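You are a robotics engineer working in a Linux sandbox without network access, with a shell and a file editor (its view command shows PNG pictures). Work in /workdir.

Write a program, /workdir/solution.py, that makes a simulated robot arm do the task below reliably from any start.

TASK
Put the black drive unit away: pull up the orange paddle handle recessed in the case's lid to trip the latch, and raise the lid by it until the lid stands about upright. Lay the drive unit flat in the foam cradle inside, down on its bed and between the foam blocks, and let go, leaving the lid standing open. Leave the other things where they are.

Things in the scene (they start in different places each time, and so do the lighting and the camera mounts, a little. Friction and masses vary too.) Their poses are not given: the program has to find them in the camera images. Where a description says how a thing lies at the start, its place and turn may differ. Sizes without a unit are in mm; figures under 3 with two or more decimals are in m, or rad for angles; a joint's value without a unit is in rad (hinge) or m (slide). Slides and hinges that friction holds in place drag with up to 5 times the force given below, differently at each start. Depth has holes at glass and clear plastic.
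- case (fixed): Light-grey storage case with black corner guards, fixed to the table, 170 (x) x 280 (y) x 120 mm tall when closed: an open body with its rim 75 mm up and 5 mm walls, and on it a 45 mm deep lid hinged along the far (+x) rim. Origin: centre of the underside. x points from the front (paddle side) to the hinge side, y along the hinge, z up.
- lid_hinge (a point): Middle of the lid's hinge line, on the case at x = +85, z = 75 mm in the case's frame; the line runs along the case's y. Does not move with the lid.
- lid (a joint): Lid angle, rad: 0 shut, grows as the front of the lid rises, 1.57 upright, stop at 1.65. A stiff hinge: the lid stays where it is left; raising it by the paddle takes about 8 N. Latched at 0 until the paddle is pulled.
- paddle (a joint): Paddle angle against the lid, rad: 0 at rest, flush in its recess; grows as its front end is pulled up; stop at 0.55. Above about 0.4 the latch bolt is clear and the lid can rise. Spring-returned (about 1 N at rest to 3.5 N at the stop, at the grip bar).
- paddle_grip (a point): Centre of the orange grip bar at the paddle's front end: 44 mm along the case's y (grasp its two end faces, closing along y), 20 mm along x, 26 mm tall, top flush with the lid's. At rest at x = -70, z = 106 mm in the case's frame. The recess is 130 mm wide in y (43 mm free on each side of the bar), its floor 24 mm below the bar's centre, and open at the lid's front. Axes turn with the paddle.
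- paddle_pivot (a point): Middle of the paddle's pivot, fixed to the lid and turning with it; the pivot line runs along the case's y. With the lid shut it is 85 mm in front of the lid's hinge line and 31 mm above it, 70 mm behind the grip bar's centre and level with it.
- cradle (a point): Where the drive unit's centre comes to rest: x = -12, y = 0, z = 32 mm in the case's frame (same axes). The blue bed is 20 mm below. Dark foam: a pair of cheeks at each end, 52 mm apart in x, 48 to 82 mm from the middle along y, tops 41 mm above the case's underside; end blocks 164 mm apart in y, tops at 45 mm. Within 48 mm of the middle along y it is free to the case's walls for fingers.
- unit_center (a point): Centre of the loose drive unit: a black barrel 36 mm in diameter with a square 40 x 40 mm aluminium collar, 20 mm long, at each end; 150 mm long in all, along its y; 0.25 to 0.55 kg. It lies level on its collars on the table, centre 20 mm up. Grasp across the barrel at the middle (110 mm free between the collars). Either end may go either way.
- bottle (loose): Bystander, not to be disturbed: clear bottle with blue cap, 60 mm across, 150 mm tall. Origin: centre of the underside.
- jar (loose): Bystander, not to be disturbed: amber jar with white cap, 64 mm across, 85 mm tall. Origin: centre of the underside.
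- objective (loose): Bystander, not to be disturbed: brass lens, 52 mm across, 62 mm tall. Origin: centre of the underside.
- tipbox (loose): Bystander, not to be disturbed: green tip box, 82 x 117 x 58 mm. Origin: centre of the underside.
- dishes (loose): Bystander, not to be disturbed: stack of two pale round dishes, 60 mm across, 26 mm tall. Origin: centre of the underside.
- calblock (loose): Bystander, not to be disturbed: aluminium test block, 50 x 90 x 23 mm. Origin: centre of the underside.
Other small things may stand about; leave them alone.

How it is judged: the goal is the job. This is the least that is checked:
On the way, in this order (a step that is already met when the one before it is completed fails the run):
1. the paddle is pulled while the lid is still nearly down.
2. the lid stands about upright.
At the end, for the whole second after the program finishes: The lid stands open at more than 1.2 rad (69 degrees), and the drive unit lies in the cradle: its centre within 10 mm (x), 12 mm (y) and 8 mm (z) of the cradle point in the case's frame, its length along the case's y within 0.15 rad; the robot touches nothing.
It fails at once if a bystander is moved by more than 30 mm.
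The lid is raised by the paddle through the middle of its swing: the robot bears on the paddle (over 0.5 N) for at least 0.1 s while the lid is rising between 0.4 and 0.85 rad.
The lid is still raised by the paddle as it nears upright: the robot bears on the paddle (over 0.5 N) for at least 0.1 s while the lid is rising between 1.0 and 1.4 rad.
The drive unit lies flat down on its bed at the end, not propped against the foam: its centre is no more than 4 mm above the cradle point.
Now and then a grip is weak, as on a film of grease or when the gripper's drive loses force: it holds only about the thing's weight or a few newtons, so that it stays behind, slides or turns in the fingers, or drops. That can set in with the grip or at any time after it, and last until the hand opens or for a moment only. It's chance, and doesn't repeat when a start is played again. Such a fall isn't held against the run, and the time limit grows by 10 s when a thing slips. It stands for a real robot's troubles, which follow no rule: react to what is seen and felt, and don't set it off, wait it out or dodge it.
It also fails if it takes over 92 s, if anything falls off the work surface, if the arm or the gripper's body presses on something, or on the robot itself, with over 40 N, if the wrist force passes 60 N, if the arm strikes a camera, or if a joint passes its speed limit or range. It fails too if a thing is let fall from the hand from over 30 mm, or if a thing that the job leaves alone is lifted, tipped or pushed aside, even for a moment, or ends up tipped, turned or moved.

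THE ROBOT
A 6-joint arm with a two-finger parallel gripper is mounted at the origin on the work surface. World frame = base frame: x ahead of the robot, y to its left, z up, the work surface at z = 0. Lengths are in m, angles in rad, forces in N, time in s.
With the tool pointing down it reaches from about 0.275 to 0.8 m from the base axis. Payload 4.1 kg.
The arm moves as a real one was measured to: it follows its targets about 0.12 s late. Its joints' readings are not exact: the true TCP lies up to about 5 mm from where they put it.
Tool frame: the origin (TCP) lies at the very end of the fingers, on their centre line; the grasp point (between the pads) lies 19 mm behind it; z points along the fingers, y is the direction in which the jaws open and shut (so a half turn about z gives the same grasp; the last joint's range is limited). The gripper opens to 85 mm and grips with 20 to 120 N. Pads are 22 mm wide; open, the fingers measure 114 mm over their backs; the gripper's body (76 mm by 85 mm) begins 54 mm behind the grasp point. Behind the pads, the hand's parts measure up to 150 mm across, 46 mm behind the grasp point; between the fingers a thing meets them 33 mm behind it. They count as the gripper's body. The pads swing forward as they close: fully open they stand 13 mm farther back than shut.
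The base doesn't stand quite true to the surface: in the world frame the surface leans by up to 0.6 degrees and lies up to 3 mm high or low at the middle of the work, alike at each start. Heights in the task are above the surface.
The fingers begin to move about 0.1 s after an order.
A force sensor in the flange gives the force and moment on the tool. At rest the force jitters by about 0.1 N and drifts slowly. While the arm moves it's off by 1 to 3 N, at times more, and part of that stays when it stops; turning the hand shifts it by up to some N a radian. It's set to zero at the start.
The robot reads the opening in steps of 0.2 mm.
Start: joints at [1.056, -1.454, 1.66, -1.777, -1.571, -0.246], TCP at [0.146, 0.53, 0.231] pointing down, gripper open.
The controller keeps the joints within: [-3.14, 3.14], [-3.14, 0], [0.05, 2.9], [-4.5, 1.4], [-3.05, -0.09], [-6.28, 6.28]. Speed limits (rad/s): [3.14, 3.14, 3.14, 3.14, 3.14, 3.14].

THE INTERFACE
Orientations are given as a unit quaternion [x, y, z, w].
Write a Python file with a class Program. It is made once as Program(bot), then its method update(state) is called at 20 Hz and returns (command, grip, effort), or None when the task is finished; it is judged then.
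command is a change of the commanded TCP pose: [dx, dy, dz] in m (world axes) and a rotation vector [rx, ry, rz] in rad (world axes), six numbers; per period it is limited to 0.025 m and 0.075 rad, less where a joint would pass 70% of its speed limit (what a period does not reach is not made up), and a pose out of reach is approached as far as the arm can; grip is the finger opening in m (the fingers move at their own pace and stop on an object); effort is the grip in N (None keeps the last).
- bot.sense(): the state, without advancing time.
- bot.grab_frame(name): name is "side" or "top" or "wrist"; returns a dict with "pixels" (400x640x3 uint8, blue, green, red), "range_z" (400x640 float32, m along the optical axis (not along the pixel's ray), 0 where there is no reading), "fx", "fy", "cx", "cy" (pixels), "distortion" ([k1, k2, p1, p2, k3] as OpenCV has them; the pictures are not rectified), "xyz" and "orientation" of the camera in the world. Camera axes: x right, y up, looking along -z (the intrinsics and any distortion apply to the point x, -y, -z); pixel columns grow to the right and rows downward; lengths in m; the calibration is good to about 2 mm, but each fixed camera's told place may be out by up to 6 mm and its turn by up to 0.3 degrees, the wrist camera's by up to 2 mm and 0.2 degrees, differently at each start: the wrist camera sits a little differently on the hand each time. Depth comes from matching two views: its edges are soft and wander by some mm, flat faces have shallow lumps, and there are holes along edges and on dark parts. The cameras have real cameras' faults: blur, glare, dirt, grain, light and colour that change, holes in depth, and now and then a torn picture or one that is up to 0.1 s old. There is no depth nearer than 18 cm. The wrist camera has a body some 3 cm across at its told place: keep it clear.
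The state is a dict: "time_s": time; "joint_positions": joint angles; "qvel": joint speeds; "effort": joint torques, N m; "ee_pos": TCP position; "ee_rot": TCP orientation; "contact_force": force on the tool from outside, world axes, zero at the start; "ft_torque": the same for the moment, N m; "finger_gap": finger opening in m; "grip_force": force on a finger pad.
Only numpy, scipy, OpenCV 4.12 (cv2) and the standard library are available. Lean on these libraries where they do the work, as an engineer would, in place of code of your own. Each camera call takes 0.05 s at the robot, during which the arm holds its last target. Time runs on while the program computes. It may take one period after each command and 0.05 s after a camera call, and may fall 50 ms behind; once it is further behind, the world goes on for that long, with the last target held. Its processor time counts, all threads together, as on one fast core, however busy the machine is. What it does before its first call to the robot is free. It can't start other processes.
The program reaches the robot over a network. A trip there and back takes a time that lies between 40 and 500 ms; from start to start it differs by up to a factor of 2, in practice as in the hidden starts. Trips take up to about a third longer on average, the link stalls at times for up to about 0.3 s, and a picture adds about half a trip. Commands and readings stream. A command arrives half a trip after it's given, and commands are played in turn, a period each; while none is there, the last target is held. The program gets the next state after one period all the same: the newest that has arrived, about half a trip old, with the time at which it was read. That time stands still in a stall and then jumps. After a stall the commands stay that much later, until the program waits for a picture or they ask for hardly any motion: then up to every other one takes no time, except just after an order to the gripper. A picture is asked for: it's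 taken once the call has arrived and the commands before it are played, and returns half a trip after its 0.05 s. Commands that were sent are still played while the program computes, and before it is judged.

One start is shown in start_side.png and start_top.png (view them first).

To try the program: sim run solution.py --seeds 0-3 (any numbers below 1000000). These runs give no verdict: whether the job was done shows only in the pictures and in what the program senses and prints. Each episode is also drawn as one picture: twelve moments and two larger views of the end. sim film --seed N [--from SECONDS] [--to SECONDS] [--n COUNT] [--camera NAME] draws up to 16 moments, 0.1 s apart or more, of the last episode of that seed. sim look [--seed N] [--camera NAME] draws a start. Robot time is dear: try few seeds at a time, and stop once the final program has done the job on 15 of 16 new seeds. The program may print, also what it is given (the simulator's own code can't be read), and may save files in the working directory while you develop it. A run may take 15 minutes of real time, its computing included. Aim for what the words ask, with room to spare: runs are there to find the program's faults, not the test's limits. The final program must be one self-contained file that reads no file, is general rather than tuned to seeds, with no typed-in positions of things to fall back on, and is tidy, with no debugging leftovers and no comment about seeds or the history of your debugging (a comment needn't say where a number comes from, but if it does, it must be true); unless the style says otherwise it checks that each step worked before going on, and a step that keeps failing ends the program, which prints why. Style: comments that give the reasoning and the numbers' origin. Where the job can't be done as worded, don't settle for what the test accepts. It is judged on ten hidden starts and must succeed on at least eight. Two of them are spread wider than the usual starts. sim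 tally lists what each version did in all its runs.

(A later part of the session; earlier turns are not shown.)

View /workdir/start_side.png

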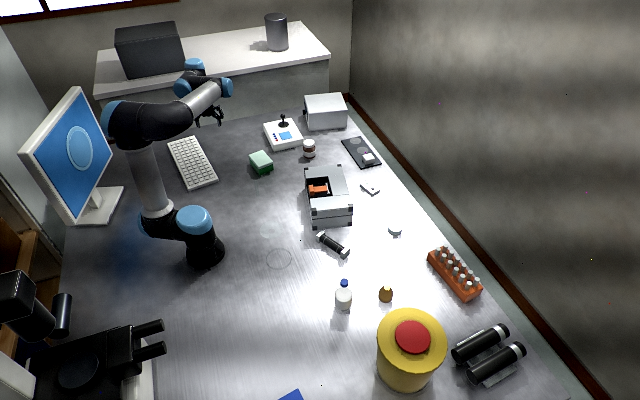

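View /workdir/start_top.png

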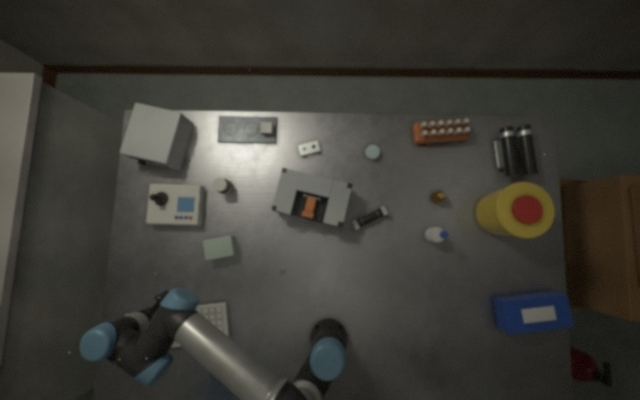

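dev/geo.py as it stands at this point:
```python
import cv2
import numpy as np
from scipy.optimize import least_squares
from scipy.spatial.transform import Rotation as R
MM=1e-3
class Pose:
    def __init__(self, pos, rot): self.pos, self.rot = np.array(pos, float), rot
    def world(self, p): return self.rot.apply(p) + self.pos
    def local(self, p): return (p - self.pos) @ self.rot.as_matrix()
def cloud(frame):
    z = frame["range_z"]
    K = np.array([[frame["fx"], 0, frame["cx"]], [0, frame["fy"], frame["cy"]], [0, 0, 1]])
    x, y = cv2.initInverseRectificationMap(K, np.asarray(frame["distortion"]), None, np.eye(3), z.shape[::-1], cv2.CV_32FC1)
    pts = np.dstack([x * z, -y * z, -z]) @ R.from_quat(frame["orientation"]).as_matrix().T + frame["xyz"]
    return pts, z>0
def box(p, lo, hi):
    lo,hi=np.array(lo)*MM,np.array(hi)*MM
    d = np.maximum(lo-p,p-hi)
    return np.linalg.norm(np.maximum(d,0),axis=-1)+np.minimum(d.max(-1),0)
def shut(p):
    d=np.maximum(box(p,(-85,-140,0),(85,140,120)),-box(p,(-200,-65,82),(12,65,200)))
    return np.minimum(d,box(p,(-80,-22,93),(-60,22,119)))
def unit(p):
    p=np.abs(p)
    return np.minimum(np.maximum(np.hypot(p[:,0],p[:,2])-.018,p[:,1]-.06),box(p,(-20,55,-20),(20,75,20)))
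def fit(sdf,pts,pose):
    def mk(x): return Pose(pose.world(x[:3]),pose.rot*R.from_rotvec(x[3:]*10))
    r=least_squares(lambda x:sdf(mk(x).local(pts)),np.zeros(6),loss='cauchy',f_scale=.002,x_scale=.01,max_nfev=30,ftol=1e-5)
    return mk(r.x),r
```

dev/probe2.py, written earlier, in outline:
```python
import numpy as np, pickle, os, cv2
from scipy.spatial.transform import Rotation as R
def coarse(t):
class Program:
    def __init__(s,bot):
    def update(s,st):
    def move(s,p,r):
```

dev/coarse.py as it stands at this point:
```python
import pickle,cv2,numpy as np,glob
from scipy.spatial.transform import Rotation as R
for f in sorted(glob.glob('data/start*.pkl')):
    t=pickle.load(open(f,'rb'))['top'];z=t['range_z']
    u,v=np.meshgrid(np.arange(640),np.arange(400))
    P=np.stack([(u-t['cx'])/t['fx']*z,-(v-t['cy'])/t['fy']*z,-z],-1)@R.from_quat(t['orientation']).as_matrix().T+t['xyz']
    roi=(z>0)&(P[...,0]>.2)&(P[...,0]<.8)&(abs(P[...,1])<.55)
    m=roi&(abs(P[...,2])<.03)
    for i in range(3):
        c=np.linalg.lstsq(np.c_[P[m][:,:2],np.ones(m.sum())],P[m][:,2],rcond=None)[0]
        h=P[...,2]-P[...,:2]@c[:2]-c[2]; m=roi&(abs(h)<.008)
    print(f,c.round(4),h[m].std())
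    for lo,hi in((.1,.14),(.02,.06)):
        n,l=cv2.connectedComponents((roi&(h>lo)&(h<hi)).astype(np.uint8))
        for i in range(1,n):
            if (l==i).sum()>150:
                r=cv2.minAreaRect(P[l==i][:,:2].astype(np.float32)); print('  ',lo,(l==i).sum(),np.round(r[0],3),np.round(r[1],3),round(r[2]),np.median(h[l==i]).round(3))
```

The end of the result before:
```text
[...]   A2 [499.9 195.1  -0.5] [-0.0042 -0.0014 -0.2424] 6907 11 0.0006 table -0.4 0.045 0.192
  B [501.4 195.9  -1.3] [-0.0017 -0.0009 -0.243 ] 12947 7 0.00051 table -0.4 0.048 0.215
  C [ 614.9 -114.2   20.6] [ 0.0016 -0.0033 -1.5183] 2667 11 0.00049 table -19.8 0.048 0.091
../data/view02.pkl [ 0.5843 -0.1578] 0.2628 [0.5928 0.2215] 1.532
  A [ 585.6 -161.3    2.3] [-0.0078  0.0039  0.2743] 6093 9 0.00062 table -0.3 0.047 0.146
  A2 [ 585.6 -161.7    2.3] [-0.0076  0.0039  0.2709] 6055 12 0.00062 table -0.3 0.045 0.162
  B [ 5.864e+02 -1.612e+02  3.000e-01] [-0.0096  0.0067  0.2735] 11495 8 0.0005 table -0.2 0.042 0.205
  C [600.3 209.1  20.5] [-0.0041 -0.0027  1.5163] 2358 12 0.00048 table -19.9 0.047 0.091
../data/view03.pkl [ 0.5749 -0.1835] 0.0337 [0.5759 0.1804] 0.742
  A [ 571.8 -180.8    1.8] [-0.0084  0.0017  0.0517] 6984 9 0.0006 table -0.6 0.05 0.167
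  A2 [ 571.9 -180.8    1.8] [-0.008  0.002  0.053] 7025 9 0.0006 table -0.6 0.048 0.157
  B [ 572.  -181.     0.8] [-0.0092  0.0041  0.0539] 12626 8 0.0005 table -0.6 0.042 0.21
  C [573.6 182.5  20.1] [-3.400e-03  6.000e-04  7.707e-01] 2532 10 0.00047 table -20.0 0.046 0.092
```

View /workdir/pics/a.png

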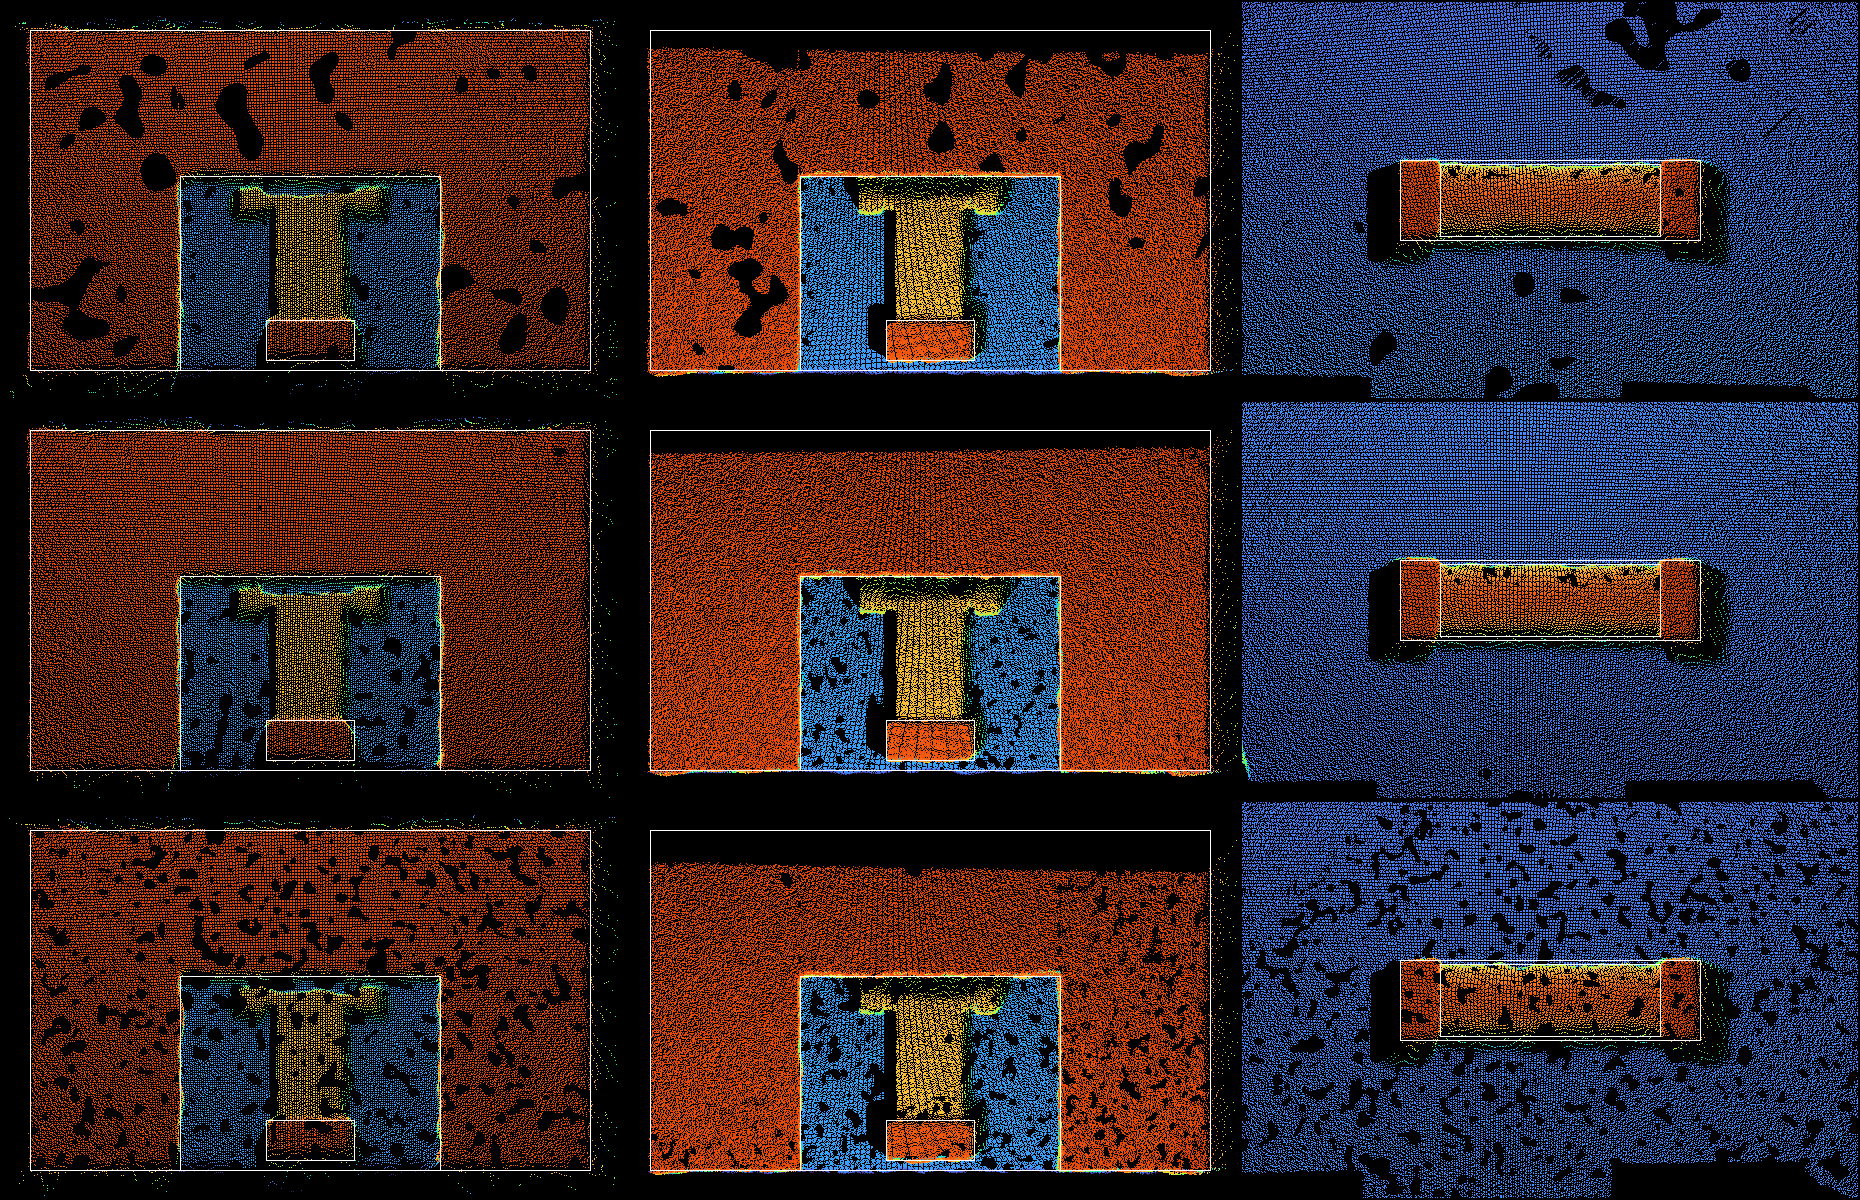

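```bash
cd /workdir; cat > dev/probe3.py <<'E'
import sys; sys.path.insert(0,'/workdir/dev')
import pickle,os
from geo import *
from probe2 import coarse,DOWN
import probe2
def Ry(a): return R.from_rotvec([0,a,0])
def G(th,ph): return np.array([.085,0,.075])+Ry(th).apply(np.array([-.085,0,.031])+Ry(ph).apply([-.07,0,0]))
class Program(probe2.Program):
    gap=.085;eff=30
    def step(s,pp,rr):
        c=np.r_[pp-s.p,(rr*s.r.inv()).as_rotvec()];s.p,s.r=pp,rr
        yield c,s.gap,s.eff
    def wait(s,n):
        for i in range(n): yield from s.step(s.p,s.r)
    def move(s,p,r,v=.3,wait=10):
        p0,r0=s.p,s.r;w=(r*r0.inv()).as_rotvec()
        n=int(max(np.linalg.norm(p-p0)/v,np.linalg.norm(w)/1.,.3)*1.5*20)
        for i in range(1,n+1):
            t=i/n;t=t*t*(3-2*t);yield from s.step(p0+(p-p0)*t,R.from_rotvec(w*t)*r0)
        yield from s.wait(wait)
    def run(s):
        s.fr['top']=s.bot.grab_frame('top')
        (c,y),(u,uy)=coarse(s.fr['top']);s.fr['coarse']=(c,y,u,uy)
        C=Pose([*c,0],R.from_euler('z',y))
        def hand(th,ph,pitch,back=0):
            r=C.rot*Ry(pitch)*DOWN;return C.world(G(th,ph))+r.apply([0,0,.019-back]),r
        yield from s.move(*hand(0,0,-.55,.17),wait=0)
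        yield from s.move(*hand(0,0,-.55,.09))
        P,ok=cloud(s.bot.grab_frame('wrist'));p=P[::4,::4][ok[::4,::4]];p=p[(p[:,2]>.06)&(shut(C.local(p))<.02)]
        C,_=fit(shut,p,C);s.gap=.064;s.fr['C']=(C.pos,C.rot.as_quat())
        yield from s.move(*hand(0,0,-.55,.04),wait=0)
        yield from s.move(*hand(0,0,-.55),v=.08)
        s.fr['i0']=len(s.log);f0=s.st['contact_force'];s.gap=0
        yield from s.wait(16)
        s.fr['g0']=s.bot.grab_frame('wrist')
        for a in np.r_[np.linspace(0,.5,26),np.linspace(.5,2.05,120)]:
            ph=min(a,.5);yield from s.step(*hand(a-ph,ph,min(-.55+a,0.05)))
            if np.linalg.norm(s.st['contact_force']-f0)>45 or s.st['finger_gap']<.03: print('abort',a);break
        yield from s.wait(10);s.fr['g1']=s.bot.grab_frame('wrist');s.gap=.064
        yield from s.wait(14);s.fr['i1']=len(s.log)
        yield from s.move(s.p+[0,0,.08],s.r,wait=0);s.gap=.085
        yield from s.move(C.world([-.03,0,.29]),C.rot*R.from_euler('z',np.pi/2)*DOWN)
        s.fr['A']=s.bot.grab_frame('wrist')
        yield from s.move(C.world([-.03,0,.18]),C.rot*R.from_euler('z',np.pi/2)*DOWN)
        s.fr['B']=s.bot.grab_frame('wrist')
        k=len([f for f in os.listdir('/workdir/data') if f.startswith('lid')])
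        pickle.dump((s.fr,s.log),open('/workdir/data/lid%02d.pkl'%k,'wb'))
E
sim run dev/probe3.py --seeds 0-3
cat > dev/v3.py <<'E'
import pickle,glob,sys
from geo import *
np.set_printoptions(precision=1,suppress=True,linewidth=200)
rows=[]
for f in sorted(glob.glob('../data/lid*.pkl'))[-4:]:
    d,log=pickle.load(open(f,'rb'));C=Pose(d['C'][0],R.from_quat(d['C'][1]));s0=log[d['i0']][0];print(f)
    for st,p in log[d['i0']:d['i1']:6]:
        g=C.local(st['ee_pos']-R.from_quat(st['ee_rot']).apply([0,0,.019]))-[.085,0,.075];a=np.arctan2(g[2],-g[0])
        F=C.rot.inv().apply(st['contact_force']-s0['contact_force']);T=C.rot.inv().apply(st['ft_torque']-s0['ft_torque'])
        print('%.2f ang %.0f r %.1f Fr %.1f Ft %.1f Fy %.1f gap %.1f gf %.1f'%(st['time_s'],np.degrees(a),np.hypot(g[0],g[2])*1e3,F@[-np.cos(a),0,np.sin(a)],F@[np.sin(a),0,np.cos(a)],F[1],st['finger_gap']*1e3,st['grip_force']),T)
    rows.append(np.hstack([cv2.resize(d[k]['pixels'],None,fx=.75,fy=.75) for k in('g0','g1','A','B')]))
cv2.imwrite('../pics/a.png',np.vstack(rows))
E
cd dev; python3 v3.py
```

View /workdir/pics/a.png

```text
seed 0: ran (22.3 s, 0.08 s of it while the program computed)
  peaks (forces smoothed over 0.04 s; joint_speed as a share of its limit): {'wrist_N': 20.26, 'joint_speed': 0.29}
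seed 1: ran (23.16 s, 0.08 s of it while the program computed)
  peaks (forces smoothed over 0.04 s; joint_speed as a share of its limit): {'wrist_N': 22.04, 'joint_speed': 0.41}
seed 2: ran (22.22 s, 0.1 s of it while the program computed)
  peaks (forces smoothed over 0.04 s; joint_speed as a share of its limit): {'wrist_N': 23.87, 'joint_speed': 0.29}
seed 3: ran (23.35 s, 0.07 s of it while the program computed)
  peaks (forces smoothed over 0.04 s; joint_speed as a share of its limit): {'wrist_N': 24.35, 'joint_speed': 0.42}
seed 0 drawn, picture: /workdir/pics/film_16_0.png
seed 1 drawn, picture: /workdir/pics/film_16_1.png
seed 2 drawn, picture: /workdir/pics/film_16_2.png
seed 3 drawn, picture: /workdir/pics/film_16_3.png
4 run
../data/lid00.pkl
5.89 ang 11 r 158.1 Fr 0.0 Ft 0.0 Fy 0.0 gap 64.0 gf 0.0 [0. 0. 0.]
6.18 ang 11 r 158.1 Fr -0.3 Ft 0.0 Fy 0.1 gap 62.6 gf 0.0 [-0. -0.  0.]
6.46 ang 11 r 158.3 Fr 3.5 Ft 1.1 Fy 8.3 gap 43.6 gf 35.9 [1.5 0.5 0.7]
7.15 ang 11 r 158.3 Fr 3.7 Ft 1.0 Fy 8.3 gap 43.6 gf 35.9 [1.5 0.5 0.7]
7.45 ang 12 r 158.8 Fr 4.8 Ft 0.0 Fy 7.1 gap 43.6 gf 36.0 [1.4 0.7 0.5]
7.75 ang 15 r 160.0 Fr 9.5 Ft 0.3 Fy 6.9 gap 43.6 gf 36.4 [1.2 1.3 0.2]
8.03 ang 18 r 160.8 Fr 12.2 Ft 1.0 Fy 6.0 gap 43.6 gf 36.7 [ 1.1  1.7 -0. ]
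8.35 ang 21 r 161.1 Fr 15.3 Ft 2.2 Fy 4.3 gap 43.6 gf 36.9 [ 0.9  2.1 -0.3]
8.62 ang 24 r 160.8 Fr 16.0 Ft 0.6 Fy 4.6 gap 43.6 gf 37.1 [ 0.9  2.5 -0.3]
8.92 ang 27 r 160.6 Fr -1.8 Ft -14.8 Fy 11.8 gap 43.6 gf 34.0 [ 2.9  0.8 -0.2]
9.25 ang 32 r 160.7 Fr -0.9 Ft -15.4 Fy 12.0 gap 43.6 gf 33.8 [ 2.8  1.4 -0.2]
9.54 ang 36 r 160.7 Fr -1.1 Ft -15.7 Fy 10.8 gap 43.6 gf 33.6 [ 2.6  1.7 -0.2]
9.82 ang 40 r 160.6 Fr 0.6 Ft -14.5 Fy 10.3 gap 43.6 gf 33.5 [ 2.4  2.2 -0.2]
10.15 ang 45 r 160.6 Fr 2.1 Ft -14.1 Fy 10.3 gap 43.6 gf 33.5 [ 2.2  2.6 -0.2]
10.45 ang 49 r 160.5 Fr 3.5 Ft -14.9 Fy 9.5 gap 43.6 gf 33.5 [ 2.   2.9 -0.2]
10.76 ang 54 r 160.5 Fr 5.5 Ft -14.1 Fy 7.3 gap 43.6 gf 33.6 [ 1.8  3.2 -0.1]
11.05 ang 58 r 160.4 Fr 4.7 Ft -13.0 Fy 7.2 gap 43.6 gf 33.7 [ 1.6  3.2 -0.2]
11.36 ang 63 r 160.4 Fr 5.6 Ft -13.8 Fy 6.5 gap 43.6 gf 33.8 [ 1.5  3.2 -0.1]
11.62 ang 67 r 160.4 Fr 6.5 Ft -12.6 Fy 6.0 gap 43.6 gf 34.0 [ 1.4  3.2 -0.1]
11.95 ang 72 r 160.4 Fr 5.0 Ft -10.8 Fy 6.0 gap 43.6 gf 34.1 [ 1.3  3.  -0.1]
12.25 ang 77 r 160.4 Fr 6.3 Ft -11.9 Fy 6.0 gap 43.6 gf 34.3 [ 1.2  2.9 -0.1]
12.54 ang 81 r 160.4 Fr 6.0 Ft -10.8 Fy 5.4 gap 43.6 gf 34.5 [ 1.1  2.7 -0.2]
12.84 ang 85 r 160.5 Fr 6.2 Ft -10.3 Fy 4.6 gap 43.6 gf 34.7 [ 1.   2.5 -0.2]
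13.15 ang 90 r 160.5 Fr 5.9 Ft -9.2 Fy 4.7 gap 43.6 gf 34.9 [ 0.9  2.3 -0.1]
13.45 ang 95 r 160.6 Fr 6.7 Ft -10.6 Fy 5.0 gap 43.6 gf 35.2 [ 0.9  2.1 -0.1]
13.75 ang 99 r 160.7 Fr 6.6 Ft -8.1 Fy 4.3 gap 43.6 gf 35.5 [ 0.8  1.7 -0.1]
14.02 ang 103 r 160.8 Fr 6.4 Ft -8.3 Fy 3.9 gap 43.6 gf 35.9 [ 0.7  1.5 -0.1]
14.33 ang 108 r 161.1 Fr 8.6 Ft -7.9 Fy 3.4 gap 43.6 gf 36.5 [ 0.7  1.1 -0.1]
14.64 ang 112 r 161.8 Fr 13.2 Ft -5.8 Fy 3.3 gap 43.6 gf 37.2 [ 0.7  0.1 -0.1]
15.35 ang 112 r 161.9 Fr 13.0 Ft -6.3 Fy 3.6 gap 43.6 gf 37.2 [ 0.6  0.2 -0.1]
15.62 ang 113 r 160.1 Fr -2.5 Ft 2.8 Fy 0.3 gap 63.3 gf 0.0 [-0.1 -1.   0.1]
../data/lid01.pkl
7.16 ang 11 r 158.1 Fr 0.0 Ft 0.0 Fy 0.0 gap 64.0 gf 0.0 [0. 0. 0.]
7.46 ang 11 r 158.1 Fr 0.0 Ft -0.5 Fy -0.0 gap 57.0 gf 0.0 [-0. -0. -0.]
7.75 ang 11 r 158.2 Fr 12.5 Ft 5.2 Fy 8.5 gap 43.6 gf 34.3 [1.9 1.3 1.1]
8.36 ang 11 r 158.2 Fr 12.7 Ft 5.1 Fy 8.5 gap 43.6 gf 34.3 [1.9 1.3 1.1]
8.63 ang 12 r 158.6 Fr 12.7 Ft 3.0 Fy 9.8 gap 43.6 gf 34.1 [1.8 1.3 1.2]
8.97 ang 15 r 159.9 Fr 16.3 Ft 3.6 Fy 9.8 gap 43.6 gf 34.5 [2.2 2.1 1. ]
9.27 ang 18 r 160.6 Fr 19.6 Ft 3.9 Fy 9.4 gap 43.6 gf 34.6 [2.3 2.5 0.7]
9.56 ang 21 r 160.8 Fr 19.2 Ft 5.3 Fy 8.5 gap 43.6 gf 34.6 [2.4 2.6 0.4]
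9.84 ang 24 r 160.6 Fr 17.1 Ft 2.3 Fy 8.1 gap 43.6 gf 34.2 [2.1 2.6 0.1]
10.17 ang 28 r 160.3 Fr 1.7 Ft -12.7 Fy 3.2 gap 43.6 gf 32.9 [ 0.5  1.5 -0.1]
10.47 ang 32 r 160.4 Fr 4.2 Ft -14.4 Fy 3.2 gap 43.6 gf 32.8 [ 0.6  2.1 -0. ]
10.77 ang 37 r 160.3 Fr 3.6 Ft -13.7 Fy 3.4 gap 43.6 gf 32.7 [ 0.7  2.4 -0. ]
11.07 ang 41 r 160.2 Fr 4.5 Ft -13.5 Fy 4.1 gap 43.6 gf 32.6 [ 0.8  2.7 -0. ]
11.36 ang 45 r 160.1 Fr 5.6 Ft -13.5 Fy 4.6 gap 43.6 gf 32.6 [ 0.9  2.9 -0. ]
11.66 ang 49 r 160.1 Fr 6.2 Ft -12.7 Fy 4.5 gap 43.6 gf 32.7 [ 1.   3.1 -0. ]
11.97 ang 54 r 160.1 Fr 6.2 Ft -12.0 Fy 4.8 gap 43.6 gf 32.7 [ 1.1  3.2 -0. ]
12.27 ang 58 r 160.0 Fr 7.0 Ft -11.7 Fy 4.9 gap 43.6 gf 32.7 [ 1.2  3.2 -0. ]
12.57 ang 63 r 160.0 Fr 6.2 Ft -11.2 Fy 5.8 gap 43.6 gf 32.8 [ 1.3  3.1 -0. ]
12.84 ang 67 r 160.0 Fr 7.2 Ft -11.5 Fy 6.0 gap 43.6 gf 32.9 [ 1.3  3.  -0. ]
13.16 ang 72 r 160.1 Fr 6.3 Ft -11.3 Fy 5.5 gap 43.6 gf 33.0 [ 1.3  2.9 -0. ]
13.46 ang 76 r 160.1 Fr 6.6 Ft -10.6 Fy 5.4 gap 43.6 gf 33.1 [ 1.3  2.8 -0.1]
13.77 ang 81 r 160.1 Fr 7.1 Ft -11.5 Fy 4.8 gap 43.6 gf 33.2 [ 1.3  2.6 -0.1]
14.06 ang 85 r 160.2 Fr 6.3 Ft -11.4 Fy 5.6 gap 43.6 gf 33.4 [ 1.3  2.4 -0.1]
14.37 ang 90 r 160.3 Fr 5.8 Ft -9.3 Fy 4.8 gap 43.6 gf 33.6 [ 1.3  2.2 -0.1]
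14.67 ang 95 r 160.4 Fr 5.5 Ft -9.2 Fy 5.9 gap 43.6 gf 33.9 [ 1.3  2.  -0.1]
14.93 ang 99 r 160.5 Fr 6.1 Ft -9.3 Fy 5.0 gap 43.6 gf 34.2 [ 1.3  1.9 -0.1]
15.27 ang 103 r 160.9 Fr 9.3 Ft -8.6 Fy 5.2 gap 43.6 gf 34.8 [ 1.3  1.5 -0.1]
15.57 ang 106 r 161.6 Fr 13.4 Ft -8.0 Fy 4.9 gap 43.6 gf 35.4 [ 1.5  1.  -0.1]
15.85 ang 110 r 161.9 Fr 13.8 Ft -6.8 Fy 5.1 gap 43.6 gf 35.5 [ 1.5  0.2 -0.1]
16.44 ang 112 r 161.9 Fr 12.9 Ft -5.8 Fy 4.5 gap 43.6 gf 35.4 [ 1.3 -0.2 -0.1]
16.77 ang 113 r 160.1 Fr -0.8 Ft 0.3 Fy -0.1 gap 64.0 gf 0.0 [-0.  -0.9  0. ]
../data/lid02.pkl
5.80 ang 11 r 158.1 Fr 0.0 Ft 0.0 Fy 0.0 gap 64.0 gf 0.0 [0. 0. 0.]
6.11 ang 11 r 158.1 Fr -0.1 Ft -0.2 Fy 0.2 gap 60.6 gf 0.0 [0. 0. 0.]
6.41 ang 11 r 158.3 Fr 3.3 Ft 1.1 Fy 5.3 gap 43.6 gf 35.9 [1.1 0.5 0.6]
7.08 ang 11 r 158.3 Fr 3.7 Ft 1.4 Fy 5.7 gap 43.6 gf 35.9 [1.1 0.5 0.5]
7.35 ang 12 r 158.7 Fr 7.0 Ft 0.2 Fy 6.1 gap 43.6 gf 35.9 [1.  0.6 0.4]
7.67 ang 15 r 160.0 Fr 12.6 Ft 1.4 Fy 3.2 gap 43.6 gf 36.6 [0.6 1.7 0.1]
7.97 ang 18 r 160.8 Fr 17.6 Ft 3.3 Fy 2.9 gap 43.6 gf 37.0 [ 0.4  2.4 -0.1]
8.28 ang 21 r 161.1 Fr 20.6 Ft 4.3 Fy 2.4 gap 43.6 gf 37.2 [ 0.2  2.8 -0.1]
8.57 ang 24 r 160.9 Fr 18.6 Ft 1.7 Fy 3.5 gap 43.6 gf 36.9 [ 0.4  2.8 -0.1]
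8.83 ang 27 r 160.7 Fr 1.0 Ft -12.4 Fy 9.0 gap 43.6 gf 33.9 [2.  1.2 0. ]
9.18 ang 32 r 160.7 Fr 2.2 Ft -13.7 Fy 8.4 gap 43.6 gf 33.9 [ 2.1  1.8 -0. ]
9.44 ang 36 r 160.7 Fr 2.8 Ft -12.8 Fy 8.0 gap 43.6 gf 33.7 [ 2.   2.1 -0. ]
9.78 ang 41 r 160.6 Fr 4.1 Ft -13.3 Fy 7.7 gap 43.6 gf 33.6 [ 1.8  2.4 -0. ]
10.07 ang 44 r 160.5 Fr 4.8 Ft -12.8 Fy 7.5 gap 43.6 gf 33.6 [ 1.7  2.7 -0. ]
10.38 ang 49 r 160.4 Fr 6.3 Ft -12.7 Fy 7.7 gap 43.6 gf 33.6 [ 1.7  2.9 -0. ]
10.66 ang 53 r 160.4 Fr 6.0 Ft -11.9 Fy 8.2 gap 43.6 gf 33.6 [ 1.6  3.1 -0. ]
10.97 ang 58 r 160.3 Fr 7.1 Ft -11.5 Fy 6.7 gap 43.6 gf 33.7 [ 1.6  3.1 -0. ]
11.26 ang 62 r 160.3 Fr 7.2 Ft -11.6 Fy 7.1 gap 43.6 gf 33.8 [ 1.5  3.1 -0. ]
11.57 ang 67 r 160.2 Fr 6.6 Ft -12.4 Fy 6.8 gap 43.6 gf 33.9 [ 1.5  3.  -0. ]
11.83 ang 71 r 160.2 Fr 7.4 Ft -10.8 Fy 6.8 gap 43.6 gf 34.0 [ 1.5  3.  -0. ]
12.17 ang 76 r 160.2 Fr 6.1 Ft -11.0 Fy 7.7 gap 43.6 gf 34.2 [ 1.6  2.8 -0. ]
12.47 ang 81 r 160.2 Fr 6.6 Ft -10.8 Fy 6.8 gap 43.6 gf 34.4 [ 1.6  2.6 -0. ]
12.76 ang 85 r 160.3 Fr 7.0 Ft -10.5 Fy 7.0 gap 43.6 gf 34.5 [ 1.7  2.5 -0.1]
13.07 ang 90 r 160.3 Fr 6.7 Ft -9.4 Fy 7.2 gap 43.6 gf 34.8 [ 1.7  2.3 -0.1]
13.36 ang 94 r 160.4 Fr 6.7 Ft -9.5 Fy 7.6 gap 43.6 gf 35.0 [ 1.8  2.1 -0.1]
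13.68 ang 99 r 160.5 Fr 6.8 Ft -8.3 Fy 8.3 gap 43.6 gf 35.4 [ 1.8  1.8 -0.1]
13.98 ang 103 r 160.8 Fr 8.5 Ft -9.2 Fy 8.6 gap 43.6 gf 36.1 [ 1.8  1.5 -0.1]
14.27 ang 108 r 161.5 Fr 13.6 Ft -8.6 Fy 8.5 gap 43.6 gf 36.8 [ 1.8  0.8 -0.1]
14.57 ang 112 r 161.8 Fr 15.7 Ft -6.7 Fy 9.9 gap 43.6 gf 36.9 [ 2.1 -0.3 -0.1]
15.24 ang 112 r 161.8 Fr 14.5 Ft -6.3 Fy 9.4 gap 43.6 gf 36.9 [ 2.  -0.2 -0.1]
15.55 ang 113 r 160.1 Fr 0.6 Ft -0.3 Fy 0.9 gap 63.7 gf 0.0 [-0. -1.  0.]
../data/lid03.pkl
7.10 ang 11 r 158.1 Fr 0.0 Ft 0.0 Fy 0.0 gap 64.0 gf 0.0 [0. 0. 0.]
7.39 ang 11 r 158.1 Fr 0.1 Ft 0.0 Fy 0.0 gap 54.5 gf 0.0 [ 0. -0. -0.]
7.69 ang 11 r 158.2 Fr 4.3 Ft 1.0 Fy -2.8 gap 43.6 gf 36.0 [-0.5  0.5 -0.2]
8.30 ang 11 r 158.2 Fr 4.2 Ft 1.4 Fy -2.9 gap 43.6 gf 36.0 [-0.5  0.5 -0.2]
8.60 ang 13 r 159.0 Fr 8.4 Ft 1.2 Fy -0.5 gap 43.6 gf 36.3 [-0.2  0.8  0.1]
8.92 ang 16 r 160.2 Fr 14.9 Ft 2.7 Fy 0.2 gap 43.6 gf 36.9 [0.2 1.5 0.3]
9.21 ang 19 r 160.9 Fr 17.6 Ft 6.3 Fy 0.6 gap 43.6 gf 37.3 [0.5 1.8 0.4]
9.51 ang 22 r 161.0 Fr 19.4 Ft 7.1 Fy 0.7 gap 43.6 gf 37.4 [0.7 2.2 0.3]
9.82 ang 24 r 160.8 Fr 12.2 Ft -0.0 Fy -3.0 gap 43.6 gf 36.2 [-0.4  1.9  0.1]
10.11 ang 28 r 160.6 Fr 5.8 Ft -10.8 Fy -7.1 gap 43.6 gf 34.3 [-1.7  2.1  0.1]
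10.41 ang 33 r 160.7 Fr 6.3 Ft -11.9 Fy -7.3 gap 43.6 gf 34.2 [-1.7  2.6  0. ]
10.70 ang 37 r 160.7 Fr 7.4 Ft -12.1 Fy -6.2 gap 43.6 gf 34.2 [-1.5  3.   0. ]
11.01 ang 42 r 160.6 Fr 8.8 Ft -11.9 Fy -5.5 gap 43.6 gf 34.2 [-1.3  3.4  0. ]
11.31 ang 46 r 160.6 Fr 10.3 Ft -11.9 Fy -4.9 gap 43.6 gf 34.3 [-1.1  3.7  0. ]
11.61 ang 50 r 160.6 Fr 11.4 Ft -12.2 Fy -4.0 gap 43.6 gf 34.4 [-1.   3.8  0.1]
11.91 ang 55 r 160.6 Fr 11.9 Ft -11.4 Fy -3.9 gap 43.6 gf 34.5 [-0.9  3.9  0. ]
12.22 ang 60 r 160.6 Fr 12.6 Ft -10.8 Fy -3.1 gap 43.6 gf 34.7 [-0.7  3.9  0. ]
12.51 ang 64 r 160.6 Fr 14.3 Ft -10.7 Fy -2.8 gap 43.6 gf 34.9 [-0.7  3.8  0. ]
12.81 ang 68 r 160.7 Fr 12.7 Ft -11.5 Fy -2.9 gap 43.6 gf 35.0 [-0.7  3.7  0. ]
13.12 ang 73 r 160.7 Fr 13.0 Ft -11.0 Fy -3.2 gap 43.6 gf 35.3 [-0.7  3.5  0. ]
13.41 ang 78 r 160.8 Fr 13.0 Ft -11.3 Fy -3.7 gap 43.6 gf 35.5 [-0.7  3.3  0. ]
13.69 ang 82 r 160.8 Fr 12.5 Ft -10.6 Fy -3.0 gap 43.6 gf 35.7 [-0.7  3.   0.1]
14.01 ang 87 r 160.9 Fr 12.8 Ft -10.1 Fy -3.9 gap 43.6 gf 36.0 [-0.7  2.8  0.1]
14.30 ang 91 r 161.0 Fr 12.5 Ft -10.9 Fy -3.7 gap 43.6 gf 36.3 [-0.7  2.5  0.1]
14.60 ang 95 r 161.1 Fr 12.6 Ft -9.4 Fy -3.3 gap 43.6 gf 36.6 [-0.7  2.2  0.1]
14.90 ang 100 r 161.2 Fr 12.8 Ft -10.2 Fy -2.8 gap 43.6 gf 37.1 [-0.7  1.9  0.1]
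15.21 ang 104 r 161.7 Fr 16.5 Ft -10.1 Fy -3.6 gap 43.6 gf 37.9 [-0.6  1.4  0.1]
15.51 ang 109 r 162.6 Fr 21.3 Ft -8.5 Fy -3.7 gap 43.6 gf 38.5 [-0.5  0.3  0. ]
15.82 ang 112 r 162.7 Fr 20.8 Ft -6.9 Fy -3.9 gap 43.6 gf 38.4 [-0.7 -0.7  0. ]
16.39 ang 112 r 162.7 Fr 20.3 Ft -7.8 Fy -3.8 gap 43.6 gf 38.4 [-0.8 -0.6  0. ]
16.69 ang 113 r 160.0 Fr 2.3 Ft -0.6 Fy 0.2 gap 64.0 gf 0.0 [ 0.  -0.9  0. ]
```

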